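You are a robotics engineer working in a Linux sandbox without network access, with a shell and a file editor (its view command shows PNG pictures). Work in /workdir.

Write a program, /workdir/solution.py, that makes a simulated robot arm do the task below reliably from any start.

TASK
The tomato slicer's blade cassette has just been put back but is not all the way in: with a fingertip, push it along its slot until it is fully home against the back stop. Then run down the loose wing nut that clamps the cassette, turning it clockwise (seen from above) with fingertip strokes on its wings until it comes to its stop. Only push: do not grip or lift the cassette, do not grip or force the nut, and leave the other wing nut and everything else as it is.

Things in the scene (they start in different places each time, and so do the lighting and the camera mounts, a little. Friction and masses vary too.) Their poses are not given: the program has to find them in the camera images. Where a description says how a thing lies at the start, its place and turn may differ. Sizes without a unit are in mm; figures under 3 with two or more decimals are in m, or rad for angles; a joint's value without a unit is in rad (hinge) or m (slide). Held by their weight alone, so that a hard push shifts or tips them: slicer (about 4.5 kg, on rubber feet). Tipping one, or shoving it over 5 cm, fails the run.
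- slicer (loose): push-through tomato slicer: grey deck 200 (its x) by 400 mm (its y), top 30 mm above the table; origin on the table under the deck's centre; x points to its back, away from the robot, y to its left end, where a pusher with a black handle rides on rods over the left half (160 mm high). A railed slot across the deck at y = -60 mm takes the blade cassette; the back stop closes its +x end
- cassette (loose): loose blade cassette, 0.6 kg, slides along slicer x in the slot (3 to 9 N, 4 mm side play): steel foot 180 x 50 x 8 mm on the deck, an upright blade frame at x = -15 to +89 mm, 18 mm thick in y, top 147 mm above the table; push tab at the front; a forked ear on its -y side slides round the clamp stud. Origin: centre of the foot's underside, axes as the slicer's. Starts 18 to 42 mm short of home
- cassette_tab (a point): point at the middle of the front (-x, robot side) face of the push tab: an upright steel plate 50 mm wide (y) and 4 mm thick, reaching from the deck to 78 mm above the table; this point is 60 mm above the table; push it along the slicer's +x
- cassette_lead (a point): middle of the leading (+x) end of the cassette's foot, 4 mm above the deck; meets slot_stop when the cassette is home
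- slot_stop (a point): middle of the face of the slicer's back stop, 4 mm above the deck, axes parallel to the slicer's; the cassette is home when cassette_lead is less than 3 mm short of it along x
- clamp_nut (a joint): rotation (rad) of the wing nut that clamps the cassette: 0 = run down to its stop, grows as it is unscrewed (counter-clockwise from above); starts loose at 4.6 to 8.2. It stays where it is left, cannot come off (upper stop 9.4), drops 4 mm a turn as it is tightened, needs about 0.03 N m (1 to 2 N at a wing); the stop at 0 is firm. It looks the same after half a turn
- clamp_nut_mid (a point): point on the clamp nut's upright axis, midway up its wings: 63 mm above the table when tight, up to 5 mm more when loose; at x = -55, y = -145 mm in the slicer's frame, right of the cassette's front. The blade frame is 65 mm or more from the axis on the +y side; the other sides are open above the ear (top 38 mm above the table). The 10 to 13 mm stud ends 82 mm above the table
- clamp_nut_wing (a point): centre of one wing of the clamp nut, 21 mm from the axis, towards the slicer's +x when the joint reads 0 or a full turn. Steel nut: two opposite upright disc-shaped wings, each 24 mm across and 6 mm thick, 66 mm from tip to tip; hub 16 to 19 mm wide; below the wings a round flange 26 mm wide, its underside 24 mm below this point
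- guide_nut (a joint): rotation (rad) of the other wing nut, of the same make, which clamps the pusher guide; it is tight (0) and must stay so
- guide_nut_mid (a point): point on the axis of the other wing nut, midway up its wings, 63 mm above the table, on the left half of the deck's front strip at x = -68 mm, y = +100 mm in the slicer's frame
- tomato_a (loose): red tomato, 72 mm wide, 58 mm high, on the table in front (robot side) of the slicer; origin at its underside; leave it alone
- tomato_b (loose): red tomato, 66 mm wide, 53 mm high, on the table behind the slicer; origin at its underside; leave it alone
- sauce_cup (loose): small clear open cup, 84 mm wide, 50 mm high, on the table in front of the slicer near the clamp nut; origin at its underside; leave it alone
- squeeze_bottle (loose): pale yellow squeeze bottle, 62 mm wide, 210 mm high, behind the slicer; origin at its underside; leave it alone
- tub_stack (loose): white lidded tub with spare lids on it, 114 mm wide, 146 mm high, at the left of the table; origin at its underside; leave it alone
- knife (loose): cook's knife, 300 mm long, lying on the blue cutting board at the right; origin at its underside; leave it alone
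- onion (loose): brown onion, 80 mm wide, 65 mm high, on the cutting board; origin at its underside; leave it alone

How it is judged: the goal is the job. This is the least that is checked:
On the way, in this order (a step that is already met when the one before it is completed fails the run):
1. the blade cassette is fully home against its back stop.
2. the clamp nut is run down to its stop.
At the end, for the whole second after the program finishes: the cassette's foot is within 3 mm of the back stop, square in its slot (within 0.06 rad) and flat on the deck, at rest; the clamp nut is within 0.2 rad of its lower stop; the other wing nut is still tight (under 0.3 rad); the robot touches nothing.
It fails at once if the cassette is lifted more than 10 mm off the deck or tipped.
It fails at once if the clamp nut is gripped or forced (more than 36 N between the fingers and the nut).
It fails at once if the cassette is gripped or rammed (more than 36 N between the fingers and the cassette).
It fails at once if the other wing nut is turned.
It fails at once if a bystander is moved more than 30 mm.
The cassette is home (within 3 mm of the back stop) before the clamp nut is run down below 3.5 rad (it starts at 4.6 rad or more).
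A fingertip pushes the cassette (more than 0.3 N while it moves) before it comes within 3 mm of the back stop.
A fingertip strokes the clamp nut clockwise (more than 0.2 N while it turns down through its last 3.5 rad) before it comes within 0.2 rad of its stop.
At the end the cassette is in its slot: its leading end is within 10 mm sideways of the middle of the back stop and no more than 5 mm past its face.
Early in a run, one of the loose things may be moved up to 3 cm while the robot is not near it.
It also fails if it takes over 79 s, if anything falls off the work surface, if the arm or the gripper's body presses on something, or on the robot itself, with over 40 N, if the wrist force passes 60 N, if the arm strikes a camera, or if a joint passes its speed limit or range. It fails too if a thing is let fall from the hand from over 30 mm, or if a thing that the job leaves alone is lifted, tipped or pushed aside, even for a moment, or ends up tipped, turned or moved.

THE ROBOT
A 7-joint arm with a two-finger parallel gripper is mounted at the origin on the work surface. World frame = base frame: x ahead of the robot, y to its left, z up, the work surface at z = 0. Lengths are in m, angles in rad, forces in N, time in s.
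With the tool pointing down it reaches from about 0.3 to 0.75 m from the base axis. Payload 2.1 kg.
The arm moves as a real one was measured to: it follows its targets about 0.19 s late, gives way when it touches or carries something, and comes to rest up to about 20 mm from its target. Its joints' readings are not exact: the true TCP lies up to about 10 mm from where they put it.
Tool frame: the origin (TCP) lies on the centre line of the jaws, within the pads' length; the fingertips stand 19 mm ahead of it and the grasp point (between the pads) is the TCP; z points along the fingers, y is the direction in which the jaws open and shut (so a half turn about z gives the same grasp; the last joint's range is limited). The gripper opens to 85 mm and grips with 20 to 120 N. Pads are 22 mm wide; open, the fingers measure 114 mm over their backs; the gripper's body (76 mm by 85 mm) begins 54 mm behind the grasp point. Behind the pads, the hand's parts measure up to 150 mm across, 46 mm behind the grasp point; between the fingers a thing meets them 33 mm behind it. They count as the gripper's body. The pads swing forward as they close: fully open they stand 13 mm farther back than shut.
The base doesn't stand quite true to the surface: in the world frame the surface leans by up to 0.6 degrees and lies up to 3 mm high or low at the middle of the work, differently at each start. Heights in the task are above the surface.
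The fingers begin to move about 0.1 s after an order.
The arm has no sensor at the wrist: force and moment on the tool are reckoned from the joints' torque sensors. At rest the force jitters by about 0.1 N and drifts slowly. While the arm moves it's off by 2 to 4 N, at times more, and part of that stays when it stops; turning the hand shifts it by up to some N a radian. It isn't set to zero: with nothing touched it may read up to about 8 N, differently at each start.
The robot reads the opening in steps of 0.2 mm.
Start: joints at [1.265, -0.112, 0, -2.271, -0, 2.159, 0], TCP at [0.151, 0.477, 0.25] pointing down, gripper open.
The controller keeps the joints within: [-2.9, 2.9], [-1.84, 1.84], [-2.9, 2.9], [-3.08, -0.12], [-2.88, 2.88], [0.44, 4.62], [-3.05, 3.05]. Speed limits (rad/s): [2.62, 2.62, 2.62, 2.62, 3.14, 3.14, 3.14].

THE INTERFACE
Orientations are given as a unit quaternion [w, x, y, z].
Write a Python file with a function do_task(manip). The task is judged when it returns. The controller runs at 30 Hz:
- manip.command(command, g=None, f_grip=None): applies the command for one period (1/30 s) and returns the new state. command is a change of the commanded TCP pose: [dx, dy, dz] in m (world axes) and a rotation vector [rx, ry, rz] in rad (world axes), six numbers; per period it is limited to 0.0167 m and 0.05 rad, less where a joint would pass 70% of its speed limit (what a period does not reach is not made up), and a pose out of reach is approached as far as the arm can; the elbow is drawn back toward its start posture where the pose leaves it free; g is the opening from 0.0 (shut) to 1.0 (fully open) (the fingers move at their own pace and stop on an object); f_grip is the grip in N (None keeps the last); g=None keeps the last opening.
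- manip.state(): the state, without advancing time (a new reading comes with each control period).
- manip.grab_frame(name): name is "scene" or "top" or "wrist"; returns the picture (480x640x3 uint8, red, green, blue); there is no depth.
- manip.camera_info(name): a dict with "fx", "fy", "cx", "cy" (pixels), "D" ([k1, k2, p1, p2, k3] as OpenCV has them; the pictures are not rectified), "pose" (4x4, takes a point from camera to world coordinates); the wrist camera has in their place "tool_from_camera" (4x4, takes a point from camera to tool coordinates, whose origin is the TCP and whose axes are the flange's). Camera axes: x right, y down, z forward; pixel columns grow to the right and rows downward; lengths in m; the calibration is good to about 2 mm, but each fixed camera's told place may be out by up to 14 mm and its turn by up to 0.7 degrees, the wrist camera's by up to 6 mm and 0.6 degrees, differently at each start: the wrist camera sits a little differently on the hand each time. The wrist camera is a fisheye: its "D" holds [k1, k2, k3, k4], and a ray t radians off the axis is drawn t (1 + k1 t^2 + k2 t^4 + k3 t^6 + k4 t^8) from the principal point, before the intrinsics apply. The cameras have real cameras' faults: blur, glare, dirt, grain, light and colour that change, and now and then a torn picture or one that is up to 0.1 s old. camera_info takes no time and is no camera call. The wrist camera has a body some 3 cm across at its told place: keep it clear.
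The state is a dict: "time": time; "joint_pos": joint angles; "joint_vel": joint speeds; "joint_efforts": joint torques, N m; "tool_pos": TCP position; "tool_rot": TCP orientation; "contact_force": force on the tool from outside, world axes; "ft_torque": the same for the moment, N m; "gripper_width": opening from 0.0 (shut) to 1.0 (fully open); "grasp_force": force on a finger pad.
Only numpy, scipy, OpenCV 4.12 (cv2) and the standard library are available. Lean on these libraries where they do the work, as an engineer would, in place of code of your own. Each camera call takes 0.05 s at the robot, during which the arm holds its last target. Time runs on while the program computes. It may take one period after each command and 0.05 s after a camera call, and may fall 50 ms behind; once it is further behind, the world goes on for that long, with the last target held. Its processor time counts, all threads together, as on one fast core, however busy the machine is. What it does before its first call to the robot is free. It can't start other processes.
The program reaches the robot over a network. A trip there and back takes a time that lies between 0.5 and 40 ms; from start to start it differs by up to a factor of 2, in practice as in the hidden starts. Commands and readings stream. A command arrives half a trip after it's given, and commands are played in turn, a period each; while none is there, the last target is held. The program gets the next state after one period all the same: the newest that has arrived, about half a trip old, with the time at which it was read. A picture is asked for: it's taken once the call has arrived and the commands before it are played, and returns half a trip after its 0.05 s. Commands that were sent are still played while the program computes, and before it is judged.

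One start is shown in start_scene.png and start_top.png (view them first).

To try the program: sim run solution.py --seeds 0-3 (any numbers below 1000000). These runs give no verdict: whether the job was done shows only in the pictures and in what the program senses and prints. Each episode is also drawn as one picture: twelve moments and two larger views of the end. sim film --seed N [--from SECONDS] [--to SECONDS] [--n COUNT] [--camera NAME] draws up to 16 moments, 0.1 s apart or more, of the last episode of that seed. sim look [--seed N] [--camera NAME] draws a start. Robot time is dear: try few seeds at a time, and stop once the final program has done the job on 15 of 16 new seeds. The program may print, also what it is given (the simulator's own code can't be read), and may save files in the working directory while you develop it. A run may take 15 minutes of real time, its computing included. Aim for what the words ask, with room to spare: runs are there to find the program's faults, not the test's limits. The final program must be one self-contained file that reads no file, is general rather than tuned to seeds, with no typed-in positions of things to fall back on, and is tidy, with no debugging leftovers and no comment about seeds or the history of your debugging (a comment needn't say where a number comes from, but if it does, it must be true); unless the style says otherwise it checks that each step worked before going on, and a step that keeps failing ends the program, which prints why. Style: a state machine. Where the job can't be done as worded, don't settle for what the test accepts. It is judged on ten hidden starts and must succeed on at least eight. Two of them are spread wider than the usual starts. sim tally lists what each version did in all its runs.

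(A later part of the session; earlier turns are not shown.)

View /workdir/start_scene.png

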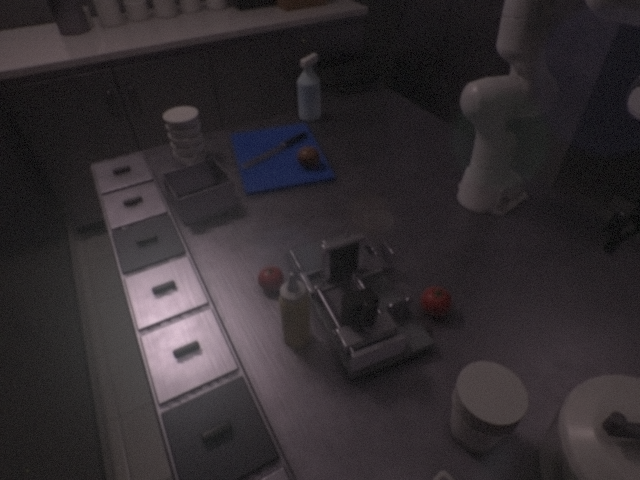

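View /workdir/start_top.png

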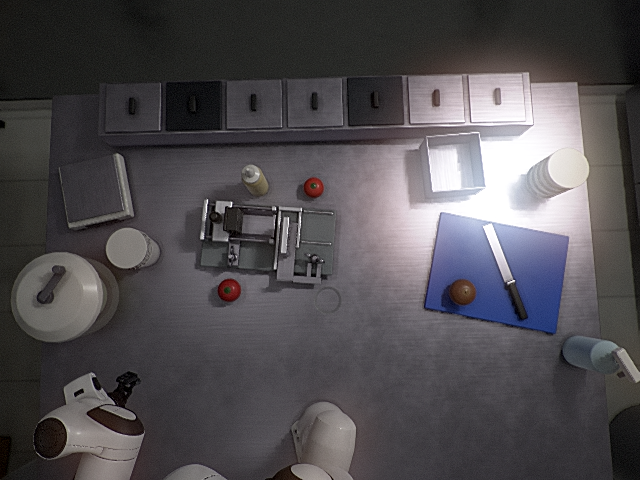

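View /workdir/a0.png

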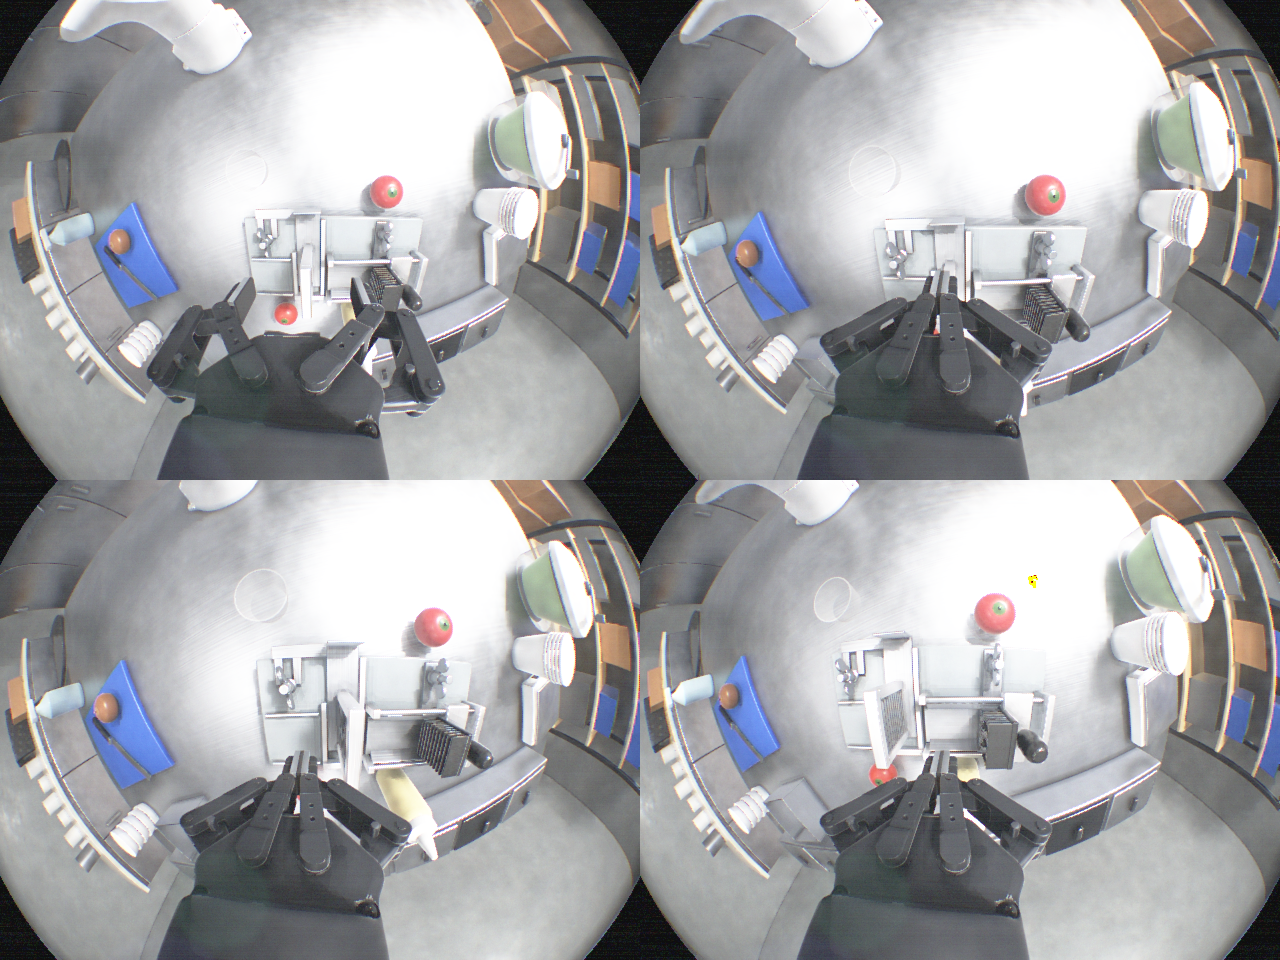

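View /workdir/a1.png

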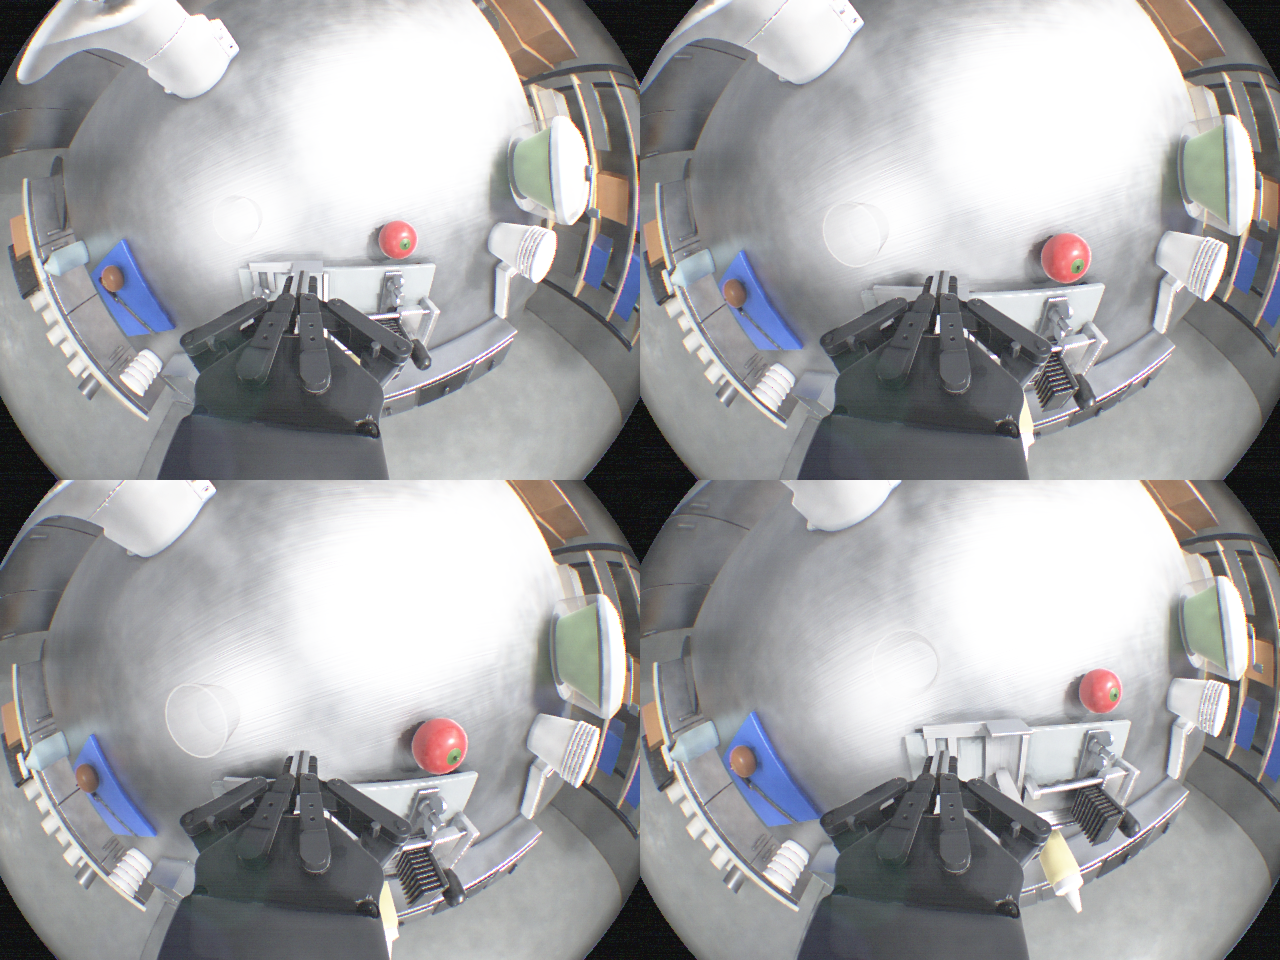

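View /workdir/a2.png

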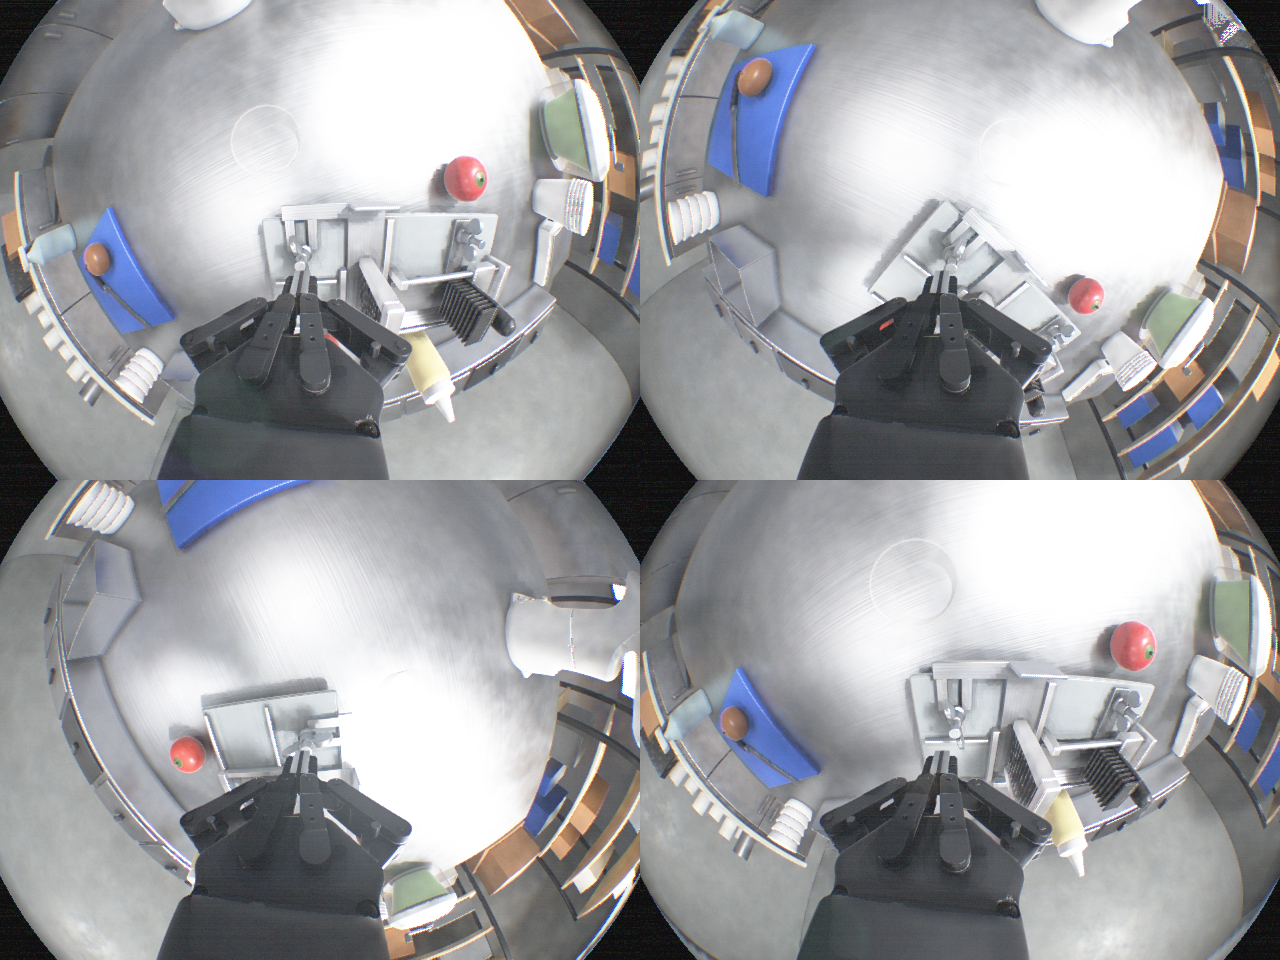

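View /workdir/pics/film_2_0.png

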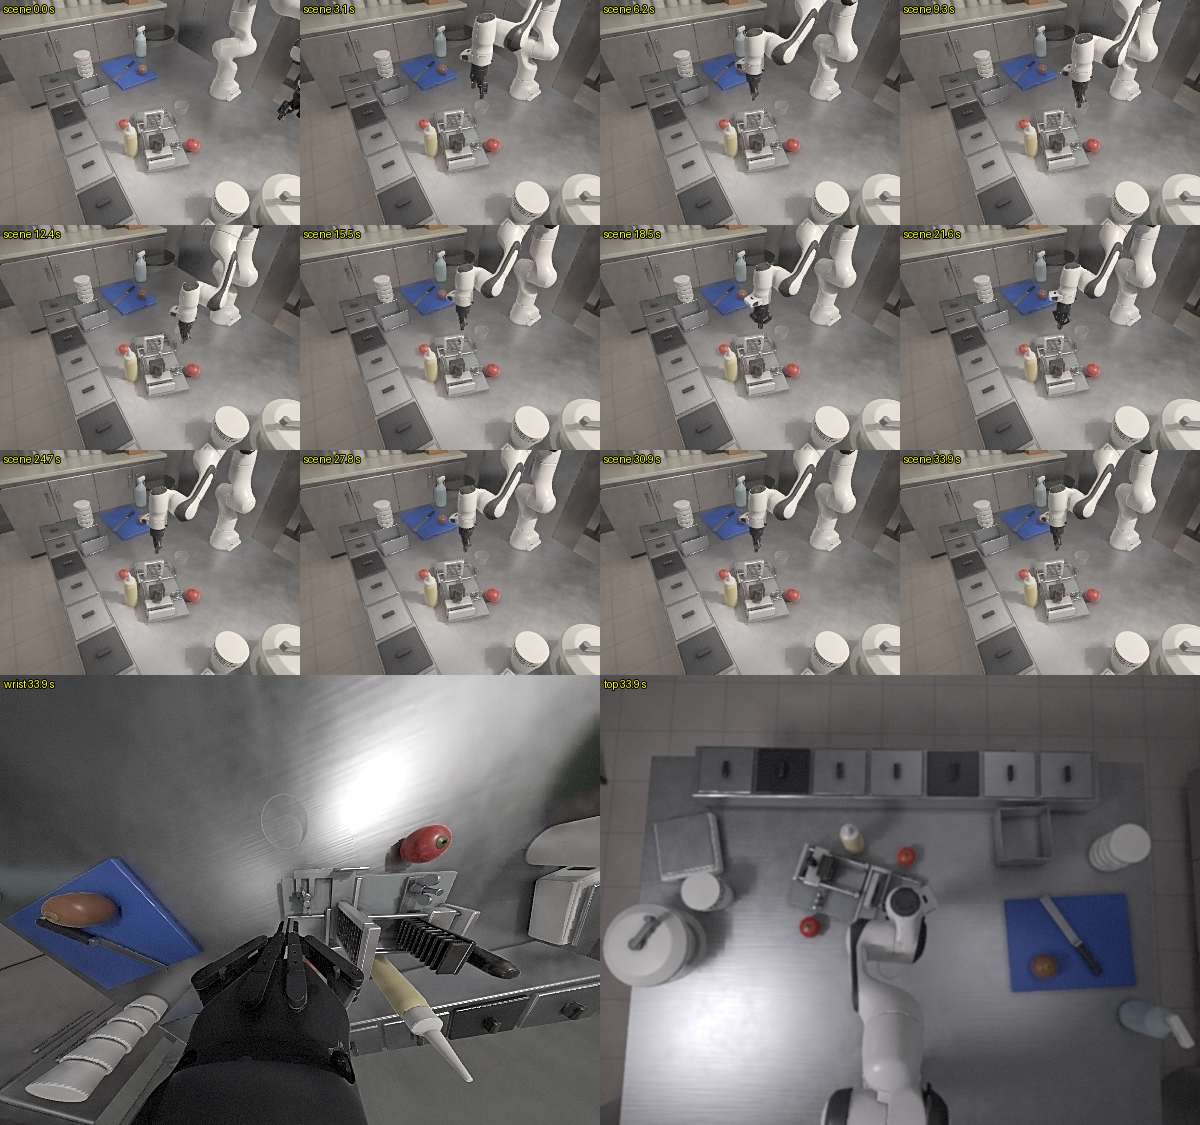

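```bash
cd /workdir; cat > vt.py <<'E'
import numpy as np, cv2, pickle, glob
from scipy.spatial.transform import Rotation as R
def toolT(s):
    T=np.eye(4); T[:3,:3]=R.from_quat(np.roll(s['tool_rot'],-1)).as_matrix(); T[:3,3]=s['tool_pos']; return T
def proj(ci,T,P):
    "T world_from_camera"
    c=(P-T[:3,3])@T[:3,:3]
    if 'tool_from_camera' in ci:
        r=np.hypot(c[...,0],c[...,1]); t=np.arctan2(r,c[...,2]); k=ci['D']; f=t*(1+k[0]*t**2+k[1]*t**4)/np.maximum(r,1e-9)
        return np.stack([c[...,0]*f*ci['fx']+ci['cx'],c[...,1]*f*ci['fy']+ci['cy']],-1)
    K=np.array([[ci['fx'],0,ci['cx']],[0,ci['fy'],ci['cy']],[0,0,1]])
    return cv2.projectPoints(c.reshape(-1,3),np.zeros(3),np.zeros(3),K,ci['D'])[0].reshape(P.shape[:-1]+(2,))
def ST(x,y,a,z=0):
    T=np.eye(4);T[:3,:3]=R.from_euler('z',a).as_matrix();T[:3,3]=x,y,z;return T
def rect(ci,T,im,z=.03,res=.0004,x=(.15,-.15),y=(.24,-.24),grid=True):
    xs=np.arange(x[0],x[1],-res);ys=np.arange(y[0],y[1],-res)
    X,Y=np.meshgrid(xs,ys,indexing='ij'); uv=proj(ci,T,np.dstack([X,Y,0*X+z])).astype('f4')
    o=cv2.remap(im,uv[...,0],uv[...,1],cv2.INTER_CUBIC)[...,::-1].copy()
    o=(255*(o/255.)**2).astype('u1')
    if grid:
        for v in range(-240,241,20):
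            r=int(round((x[0]-v/1e3)/res));c=int(round((y[0]-v/1e3)/res))
            cv2.putText(o,str(v),(0,r+4),0,.4,(0,0,255));cv2.putText(o,str(v),(c-12,10),0,.35,(0,0,255))
            for w in range(-240,241,20): cv2.circle(o,(int(round((y[0]-w/1e3)/res)),r),1,(0,0,255),-1)
    return o
E
cat > v1.py <<'E'
from vt import *
o=pickle.load(open('d/p1.pkl','rb'));ci=o['ci']['wrist']
S=np.linalg.inv(ST(.588,.128,-.29))
for k in (3,4,9):
    s=o['shots'][k]; T=S@toolT(s['s'])@ci['tool_from_camera']; print(T[:3,3])
    cv2.imwrite(f'r{k}.png',rect(ci,T,s['im']))
im=o['shots'][0]['im'][250:400,130:470]; im2=o['shots'][7]['im'][250:400,130:470]
cv2.imwrite('a.png',cv2.resize((255*(np.vstack([im,im2])[...,::-1]/255.)**.7).astype('u1'),None,fx=4,fy=4,interpolation=cv2.INTER_CUBIC))
L=o['log'][-240:]
for p,q,s in L[::6]: print(round(s['time'],2),((p-[.49,0,0])*1e3).round(1),((s['tool_pos']-p)*1e3).round(1),s['contact_force'].round(1),(R.from_quat(np.roll(s['tool_rot'],-1))*R.from_quat(q).inv()).as_rotvec().round(3))
E
python3 v1.py
```

View /workdir/r3.png

View /workdir/r4.png

View /workdir/a.png

```text
[-0.08681731 -0.10146802  0.31751259]
[-0.06670794  0.03467058  0.33746785]
[-0.14177585 -0.12545736  0.2580292 ]
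24.55 [ 27.5  -9.6 150. ] [-1.7 -2.  -3.5] [ 6.5 -7.  -1.1] [-0.015 -0.019 -0.015]
24.75 [ 26.7 -16.2 150. ] [-0.6  4.7 -3.2] [ 5.8 -6.3 -1.3] [-0.015 -0.019 -0.014]
24.95 [ 24.4 -22.5 150. ] [ 1.6  6.5 -3.2] [ 6.1 -5.6 -2.3] [-0.015 -0.019 -0.013]
25.15 [ 20.6 -28.1 150. ] [ 4.9  5.8 -3.3] [ 6.9 -5.3 -3.2] [-0.015 -0.018 -0.013]
25.35 [ 15.6 -32.5 150. ] [ 9.2  5.3 -3.5] [ 6.3 -4.9 -3.1] [-0.015 -0.016 -0.012]
25.55 [  9.7 -35.7 150. ] [13.5  4.5 -4.6] [ 6.6 -5.8 -1.6] [-0.015 -0.013 -0.012]
25.75 [  3.2 -37.4 150. ] [15.5  3.4 -7.2] [ 7.1 -5.9 -1.1] [-0.015 -0.006 -0.011]
25.95 [ -3.5 -37.4 150. ] [15.8  1.9 -7.6] [ 7.8 -6.7 -1.6] [-0.015 -0.001 -0.011]
26.15 [-10.  -35.9 150. ] [15.1  0.4 -6.9] [ 7.6 -6.9 -2.6] [-0.015  0.002 -0.011]
26.35 [-16.  -32.9 150. ] [13.7 -2.1 -6.4] [ 7.3 -6.9 -3.5] [-0.014  0.005 -0.011]
26.55 [-21.1 -28.5 150. ] [11.8 -6.  -6.1] [ 6.9 -6.8 -3. ] [-0.014  0.008 -0.011]
26.75 [-25.  -23.1 150. ] [ 9.8 -9.8 -5.8] [ 7.6 -7.7 -3.3] [-0.013  0.011 -0.01 ]
26.95 [-27.5 -16.8 150. ] [  7.7 -11.1  -5.5] [ 6.7 -7.1 -3.3] [-0.011  0.012 -0.002]
27.15 [-28.4 -10.2 150. ] [  5.7 -11.5  -5.3] [ 7.6 -7.3 -3.2] [-0.01   0.013  0.008]
27.35 [-27.8  -3.5 150. ] [  3.7 -11.7  -5.1] [ 7.2 -7.1 -3.6] [-0.008  0.013  0.018]
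27.55 [-25.6   2.8 150. ] [  1.5 -11.5  -5. ] [ 6.5 -6.6 -2.5] [-0.007  0.013  0.021]
27.75 [-21.9   8.4 150. ] [ -2.1 -10.7  -5. ] [ 6.2 -7.3 -2.9] [-0.008  0.013  0.022]
27.95 [-17.  13. 150.] [-7.  -9.7 -5. ] [ 5.5 -7.3 -2.6] [-0.008  0.013  0.022]
28.15 [-11.2  16.3 150. ] [-11.   -8.5  -3.5] [ 5.9 -6.5 -3.4] [-0.008  0.009  0.022]
28.35 [ -4.7  18.1 150. ] [-12.9  -7.2  -0.3] [ 6.3 -6.6 -2.9] [-0.008  0.001  0.021]
28.55 [  2.   18.3 150. ] [-13.4  -5.4   0.6] [ 6. -7. -3.] [-0.007 -0.004  0.021]
28.75 [  8.6  16.9 150. ] [-12.9  -3.3   0.1] [ 6.1 -5.4 -2.3] [-0.007 -0.006  0.021]
28.95 [ 14.6  14.  150. ] [-11.8  -0.1  -0.5] [ 5.6 -6.3 -2.2] [-0.006 -0.009  0.021]
29.15 [ 19.8   9.8 150. ] [-10.3   3.9  -0.8] [ 5.5 -6.8 -2.6] [-0.006 -0.012  0.02 ]
29.35 [ 23.8   4.4 150. ] [-8.4  6.1 -1.1] [ 5.7 -5.7 -2. ] [-0.005 -0.015  0.013]
29.55 [ 26.4  -1.8 150. ] [-6.4  7.8 -1.4] [ 5.1 -5.  -2.8] [-0.006 -0.017  0.005]
29.75 [ 27.5  -8.4 150. ] [-4.2  9.6 -1.7] [ 6.4 -4.9 -2.9] [-0.006 -0.018 -0.005]
29.95 [ 27.2 -13.8 150. ] [-2.4  9.5 -1.9] [ 6.  -4.6 -2.3] [-0.007 -0.019 -0.013]
30.15 [ 26.7 -16.5 150. ] [-1.7  6.5 -1.9] [ 6.9 -5.3 -2. ] [-0.008 -0.018 -0.015]
30.35 [ 25.8 -19.2 150. ] [-0.9  6.4 -2. ] [ 7.3 -5.1 -2.6] [-0.008 -0.018 -0.015]
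30.55 [ 24.8 -21.8 150. ] [ 0.1  6.7 -1.9] [ 7.3 -5.5 -2.4] [-0.008 -0.018 -0.014]
30.75 [ 23.4 -24.2 150. ] [ 1.3  6.4 -2. ] [ 6.6 -4.9 -1.8] [-0.008 -0.018 -0.014]
30.95 [ 21.8 -26.5 150. ] [ 2.8  6.2 -2. ] [ 6.5 -5.4 -1.5] [-0.009 -0.018 -0.014]
31.15 [ 20.  -28.7 150. ] [ 4.5  5.9 -2. ] [ 7.1 -5.7 -1.6] [-0.009 -0.018 -0.014]
31.35 [ 18.  -30.6 150. ] [ 6.2  5.6 -2.1] [ 7.4 -5.7 -2.3] [-0.009 -0.017 -0.014]
31.55 [ 15.8 -32.4 150. ] [ 8.   5.3 -2.2] [ 6.8 -5.6 -2.2] [-0.009 -0.016 -0.014]
31.75 [ 13.5 -33.9 150. ] [ 9.   5.  -3.2] [ 6.9 -5.6 -1.9] [-0.009 -0.014 -0.014]
31.95 [ 11.  -35.2 150. ] [ 9.8  4.7 -4.6] [ 7.6 -5.8 -1.8] [-0.009 -0.01  -0.014]
32.15 [  8.4 -36.2 150. ] [10.5  4.4 -6. ] [ 7.6 -6.  -1.7] [-0.009 -0.007 -0.014]
32.35 [  5.7 -36.9 150. ] [11.1  4.  -7. ] [ 7.  -5.3 -1.8] [-0.009 -0.004 -0.014]
```

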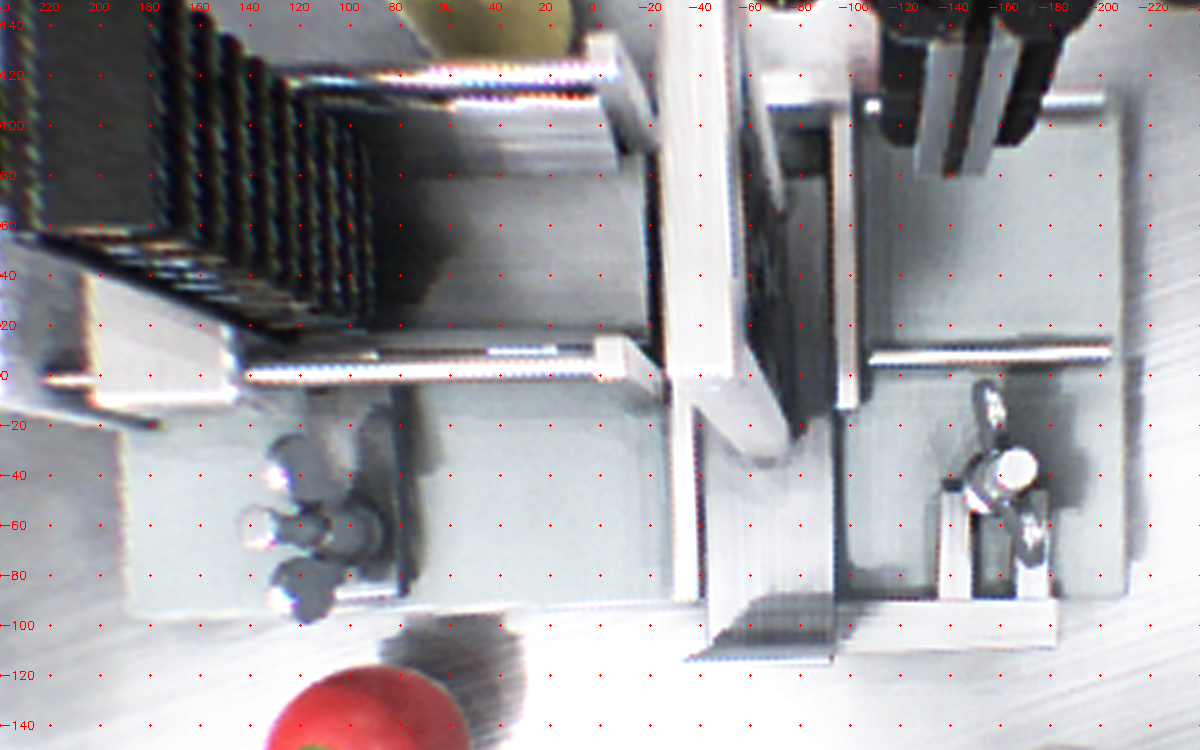

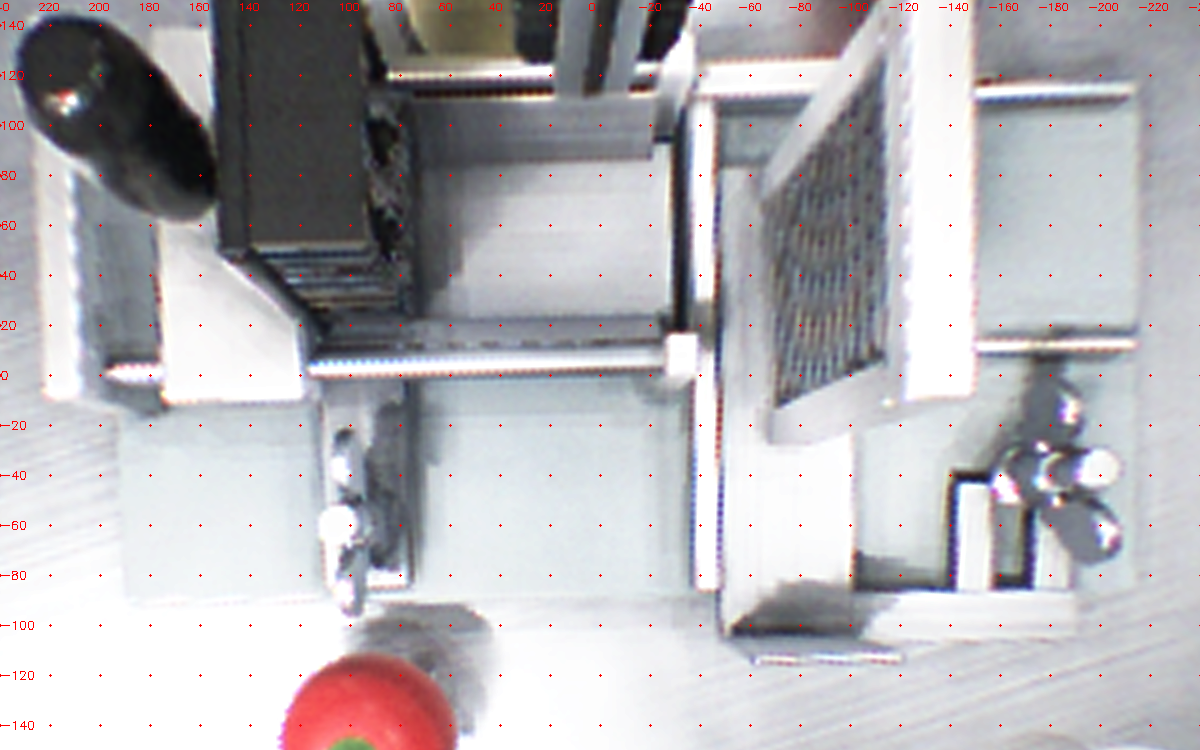

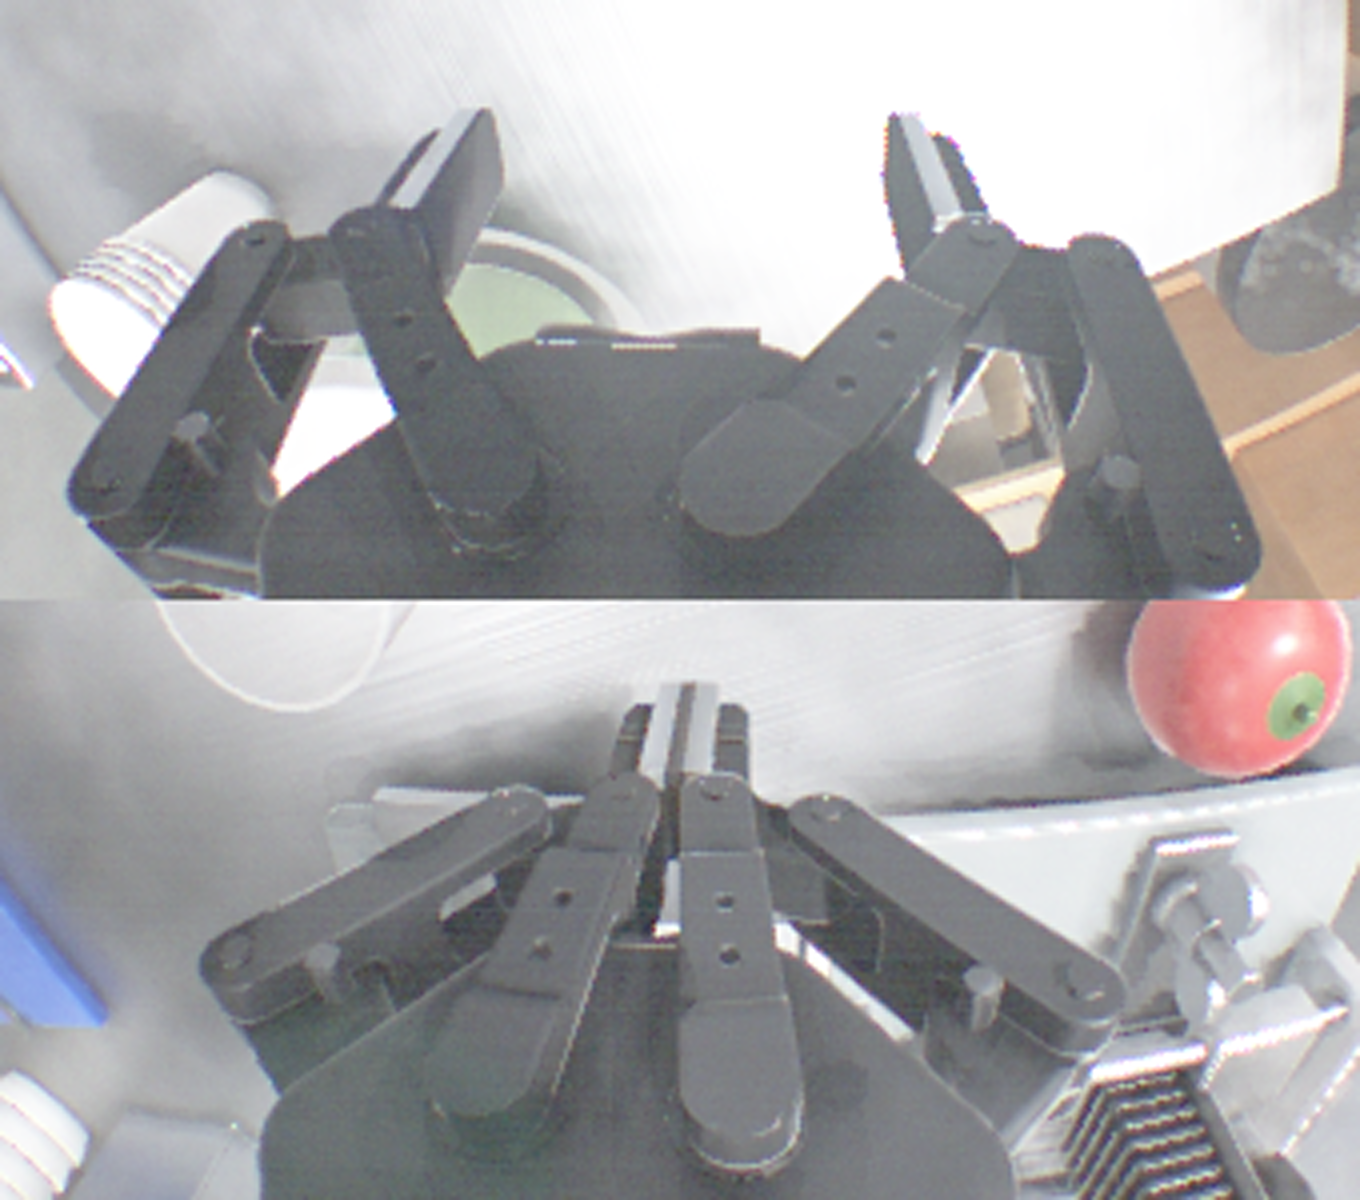

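```bash
cd /workdir; cat > v2.py <<'E'
from vt import *
o=pickle.load(open('d/p1.pkl','rb'));ci=o['ci']['wrist']
def crop(im,x,y,w,h,f,g=1.8):
    c=cv2.resize(im[y:y+h,x:x+w,::-1],None,fx=f,fy=f,interpolation=cv2.INTER_CUBIC); return (255*(c/255.)**g).astype('u1')
cv2.imwrite('a0.png',np.vstack([crop(o['shots'][9]['im'],245,190,280,140,5),crop(o['shots'][12]['im'],255,170,280,140,5)]))
cv2.imwrite('a1.png',np.vstack([crop(o['shots'][0]['scene'],250,210,200,160,5,.8),crop(o['shots'][11]['im'],180,185,200,120,5)]))
E
python3 v2.py
```

View /workdir/a0.png

View /workdir/a1.png

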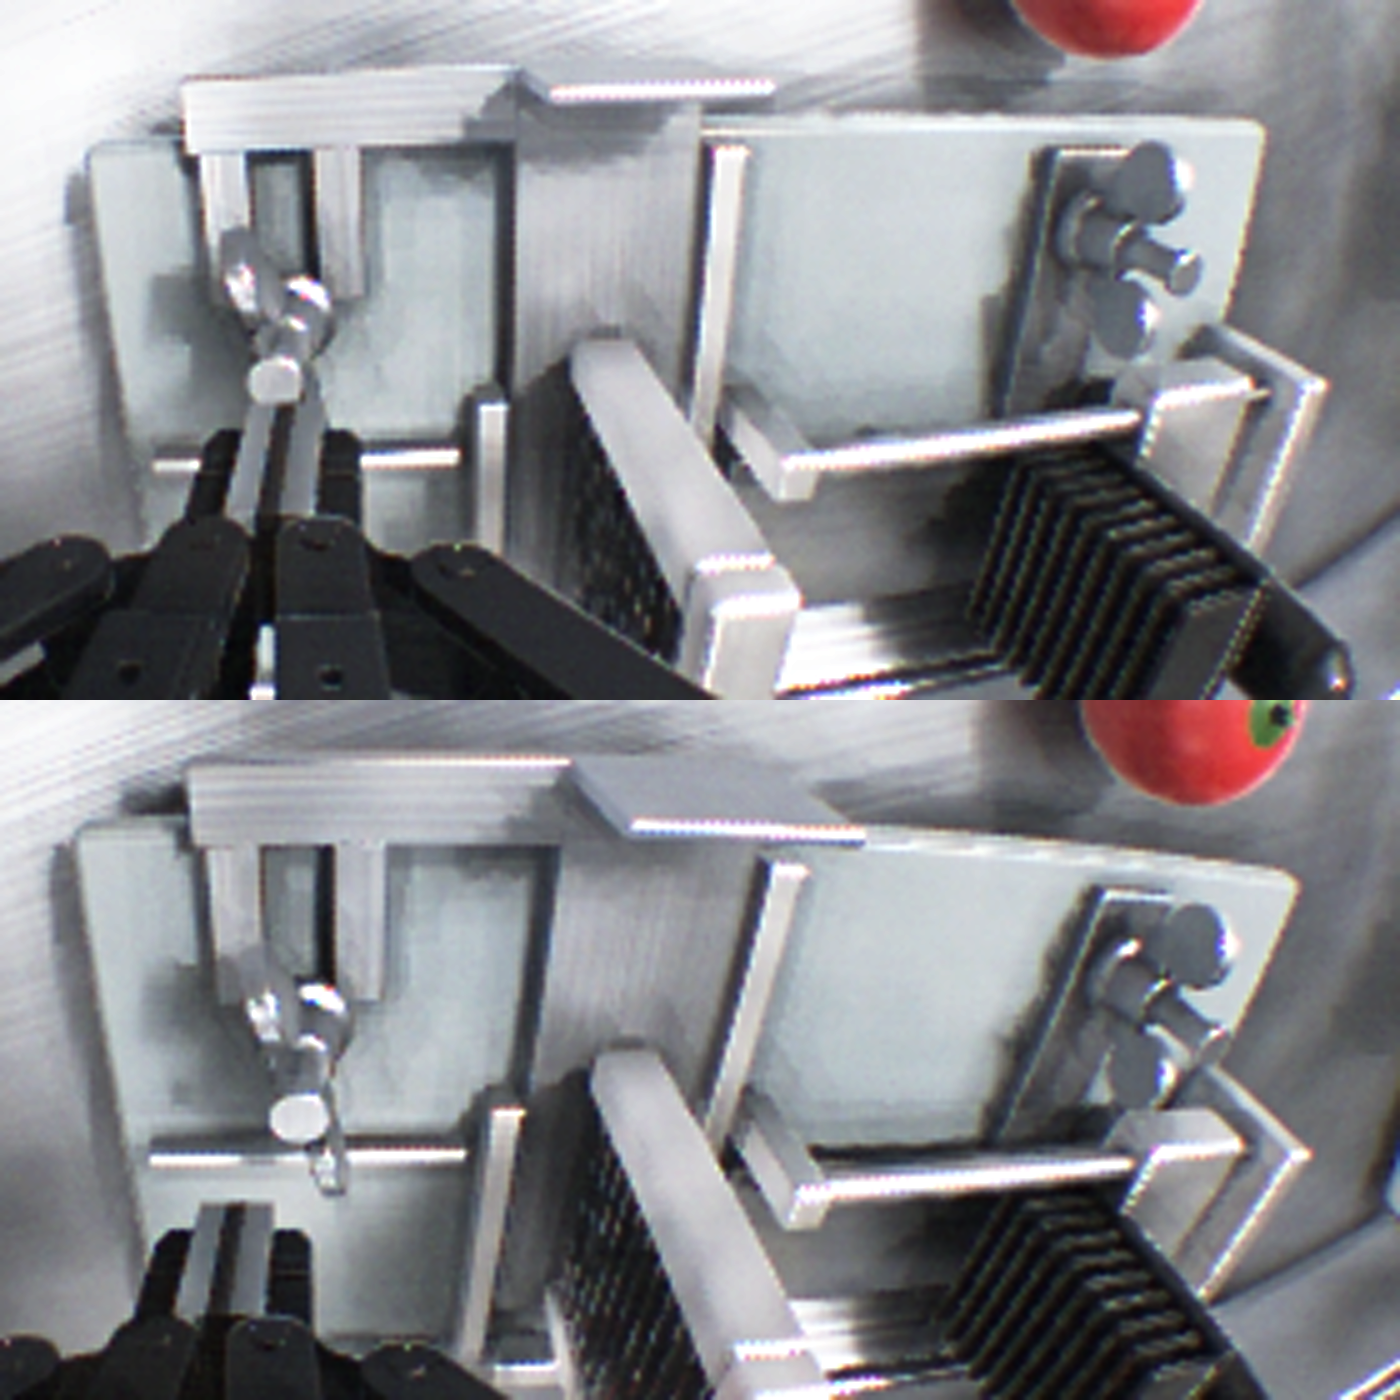

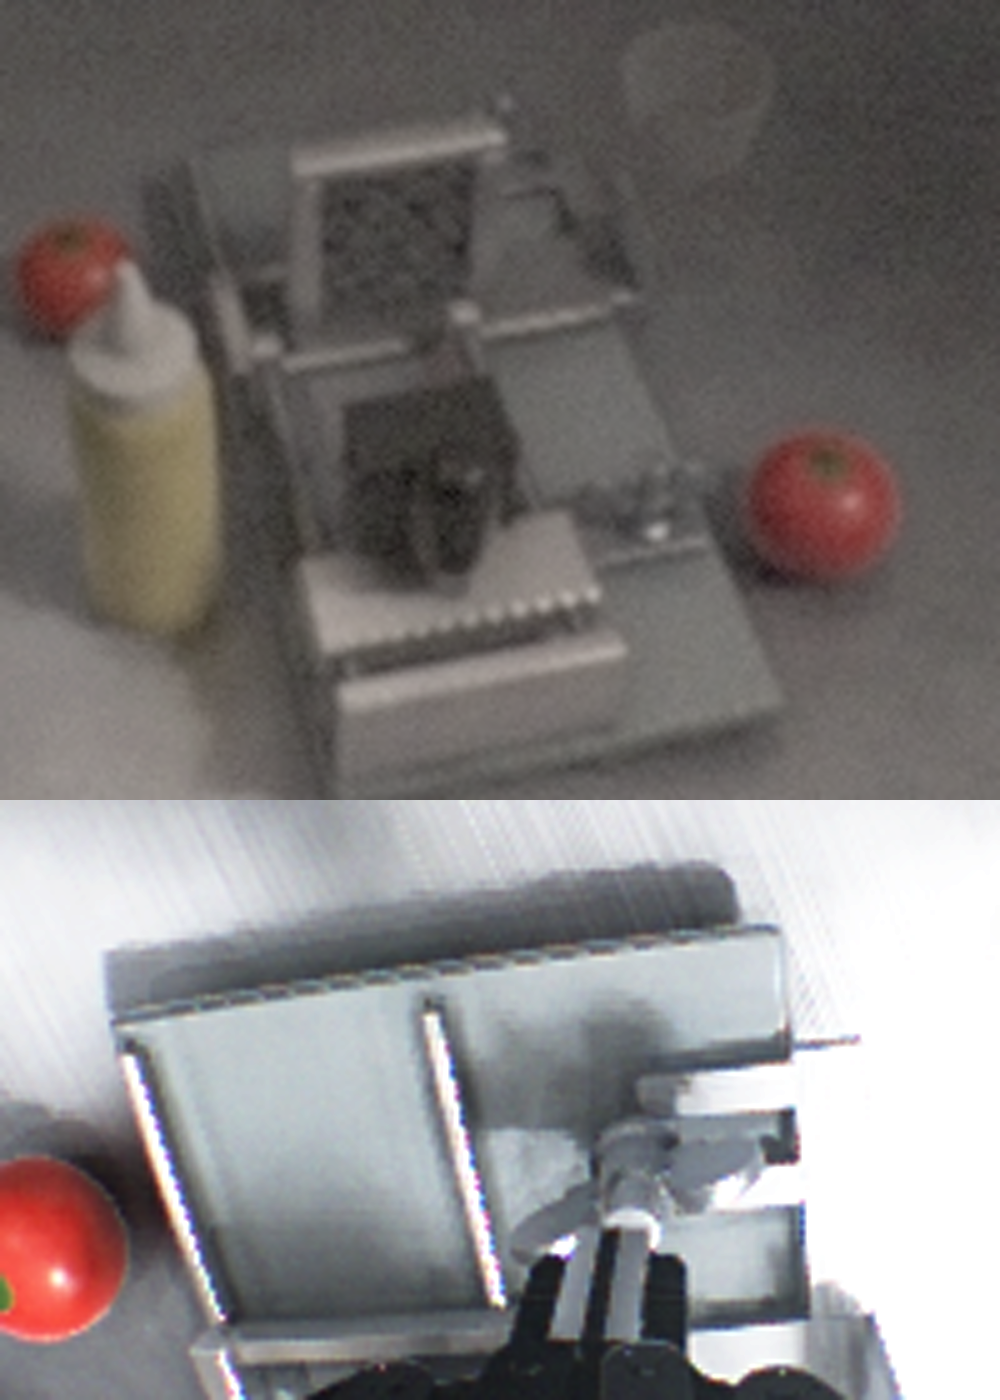

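```bash
cd /workdir; cat > ba.py <<'E'
from vt import *
from scipy.optimize import least_squares
o=pickle.load(open('d/p1.pkl','rb'));ci=o['ci']['wrist']
S=np.linalg.inv(ST(.588,.128,-.29))
T0={k:S@toolT(o['shots'][k]['s'])@ci['tool_from_camera'] for k in (3,4,9,11,12)}
def px(k,u,v):
    if k in(3,4): return proj(ci,T0[k],np.array([.15-v*.0004,.24-u*.0004,.03]))
    x,y={9:(245,190),12:(255,170-140),11:(180,185-160)}[k]
    return np.array([x+(u+.5)/5-.5,y+(v+.5)/5-.5])
known=dict(A=(-100,-200,30),B=(-100,200,30),C=(100,-200,30),st=(-55,-145,82),gs=(-68,100,82))
obs=dict(A={9:(92,147),12:(80,831),11:(778,928),3:(1124,596),4:(1135,590)},B={9:(1262,122),12:(1298,876),3:(131,617),4:(123,602)},C={11:(112,1024),3:(1118,97),4:(1137,84)},
st={9:(275,383),12:(297,1117),3:(1017,467),4:(1100,466),11:(630,1222)},gs={9:(1185,271),12:(1208,1042),3:(255,527),4:(338,523)},
lrailFL={9:(747,148),12:(808,868),3:(674,600),4:(694,589)},lrailFR={9:(715,148),12:(776,864),3:(697,600),4:(718,589)},
rrailFL={9:(503,403),12:(524,1109),3:(836,408)},rrailFR={9:(479,403),12:(496,1109),3:(858,408)},
rod1R={9:(153,466),12:(151,1162),3:(1110,353),4:(1136,345),11:(430,1012)},rod1L={9:(459,457),12:(465,1156),3:(870,359),11:(496,1305)},
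rod2R={3:(1105,99),4:(1132,89),11:(128,1055)},post={9:(795,478),12:(808,1207),3:(610,358),4:(681,354)},post2={3:(600,52),4:(681,47)},
prodL={9:(1138,421),12:(1133,1165),3:(246,375),4:(310,370)},carFR={9:(1155,398),12:(1150,1157),3:(232,404),4:(312,402)},carFL={9:(1250,381),12:(1243,1143),3:(92,406),4:(163,404)},
endFL={9:(1326,384),12:(1309,1155),4:(45,398)},pushFR={9:(1205,600),3:(160,230),4:(362,243)},pushFL={9:(1266,583),3:(35,235),4:(222,245)},
earFR={9:(185,80),12:(190,768),3:(1058,647),4:(1075,637)},earBR={9:(187,151),12:(193,843),3:(1057,600),4:(1075,592)},
ptipR={9:(213,302),12:(218,1000),3:(1047,491)},ptipL={9:(362,297),12:(381,998),3:(942,492),4:(958,484)},
pr1={9:(200,152),12:(208,845),3:(1048,599)},pr2={9:(248,151),12:(258,845),3:(1018,599)},pr3={9:(317,150),12:(335,843),3:(971,599),4:(992,590)},pr4={9:(358,149),12:(385,843),3:(943,599),4:(958,590)},
tabR={9:(553,93),12:(630,828),3:(833,661),4:(900,661)},tabL={9:(773,87),12:(864,836),3:(686,659),4:(757,660)},
frFL={9:(795,592),3:(665,377),4:(905,400)},frFR={9:(712,600),3:(735,377),4:(975,395)},gplate={9:(1060,152),12:(1104,897),4:(408,583)},inner={9:(515,143),12:(560,845),3:(835,603),4:(858,596)},
footlead={3:(800,178),4:(735,168)})
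un=[n for n in obs if n not in known]; V=list(T0)
def unpack(x):
    Ts={}
    for i,k in enumerate(V):
        T=T0[k].copy();T[:3,:3]=R.from_rotvec(x[6*i:6*i+3]).as_matrix()@T[:3,:3];T[:3,3]+=x[6*i+3:6*i+6];Ts[k]=T
    P={n:np.array(v)/1e3 for n,v in known.items()};P.update(zip(un,x[30:].reshape(-1,3)));return Ts,P
def res(x):
    Ts,P=unpack(x);d=x[:30].reshape(5,6)
    return np.r_[np.concatenate([proj(ci,Ts[k],P[n])-px(k,*uv) for n in obs for k,uv in obs[n].items()]),((d-d.mean(0))/[.005,.005,.005,.003,.003,.003]).ravel()*.5]
r=least_squares(res,np.r_[np.zeros(30),np.tile([0,0,.04],len(un))],loss='soft_l1',f_scale=.5)
Ts,P=unpack(r.x);print(r.x[:30].reshape(5,6).round(4))
for n in obs: print(n,(P[n]*1e3).round(1),[float(np.linalg.norm(proj(ci,Ts[k],P[n])-px(k,*uv)).round(1)) for k,uv in obs[n].items()])
pickle.dump(Ts,open('d/Ts.pkl','wb'))
E
python3 ba.py
```

```text
[[ 0.0124  0.0218 -0.0233 -0.0019  0.0059 -0.0018]
 [ 0.0086  0.0215 -0.0201 -0.0031  0.0066 -0.0044]
 [ 0.0088  0.024  -0.0258 -0.0019  0.0042 -0.0009]
 [ 0.0047  0.0248 -0.0301 -0.0006 -0.0006 -0.0015]
 [ 0.0091  0.0211 -0.0266 -0.0013  0.0017 -0.0026]]
A [-100. -200.   30.] [1.1, 1.3, 0.3, 0.9, 0.2]
B [-100.  200.   30.] [0.8, 1.0, 0.9, 1.7]
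C [ 100. -200.   30.] [0.6, 1.8, 1.8]
st [ -55. -145.   82.] [1.4, 1.8, 1.0, 1.1, 0.9]
gs [-68. 100.  82.] [1.3, 0.5, 1.6, 0.5]
lrailFL [-95.7 -23.7  44.2] [0.1, 0.2, 0.3, 0.4]
lrailFR [-96.  -32.6  43.9] [0.2, 0.4, 0.2, 0.5]
rrailFL [-25.3 -87.5  44.4] [0.8, 0.3, 0.2]
rrailFR [-25.8 -95.2  44.8] [0.1, 0.2, 0.1]
rod1R [  -6.6 -191.    41.5] [0.0, 0.3, 0.1, 0.2, 0.2]
rod1L [  -6.  -100.7   41.1] [0.0, 0.4, 0.3, 0.4]
rod2R [  89.  -191.1   40. ] [0.1, 0.2, 0.2]
post [-13.9 -13.5  75.5] [0.3, 0.0, 0.3, 0.0]
post2 [ 84.3 -14.2  79. ] [0.2, 0.2]
prodL [-15.9 111.1  73.1] [0.4, 0.4, 0.2, 0.1]
carFR [-26.7 108.7  79.4] [0.4, 1.4, 1.3, 0.8]
carFL [-26.3 158.5  78.5] [0.6, 0.2, 0.3, 0.6]
endFL [-25.4 192.   87.6] [0.2, 0.3, 0.5]
pushFR [  2.8  80.6 134.1] [3.8, 0.4, 0.6]
pushFL [  4.3 116.6 133. ] [0.6, 1.5, 0.2]
earFR [-117.3 -168.9   40.1] [0.6, 0.2, 0.6, 0.4]
earBR [ -99.4 -169.8   39.2] [0.1, 0.1, 0.1, 0.2]
ptipR [ -57.6 -167.2   39.3] [0.2, 0.1, 0.2]
ptipL [ -57.1 -126.4   38.6] [0.3, 0.2, 0.3, 0.4]
pr1 [ -99.1 -166.3   40.2] [0.1, 0.1, 0.0]
pr2 [ -98.8 -154.6   40.1] [0.5, 0.2, 0.2]
pr3 [ -98.3 -137.1   39.7] [0.7, 0.4, 0.1, 0.4]
pr4 [ -97.9 -125.9   38.3] [0.3, 0.1, 0.4, 0.1]
tabR [-116.4  -84.    79.2] [0.2, 0.3, 0.9, 0.7]
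tabL [-116.6  -35.6   79.9] [0.7, 0.3, 1.7, 0.6]
frFL [-41.3 -51.5 147.8] [0.6, 0.7, 0.4]
frFR [-41.6 -67.4 147.9] [0.2, 0.4, 0.7]
gplate [-91.3  84.6  39.9] [0.8, 0.4, 0.2]
inner [-98.7 -85.7  41.9] [0.4, 0.3, 0.6, 0.3]
footlead [108.4 -68.7 -49.6] [1.4, 1.8]
```

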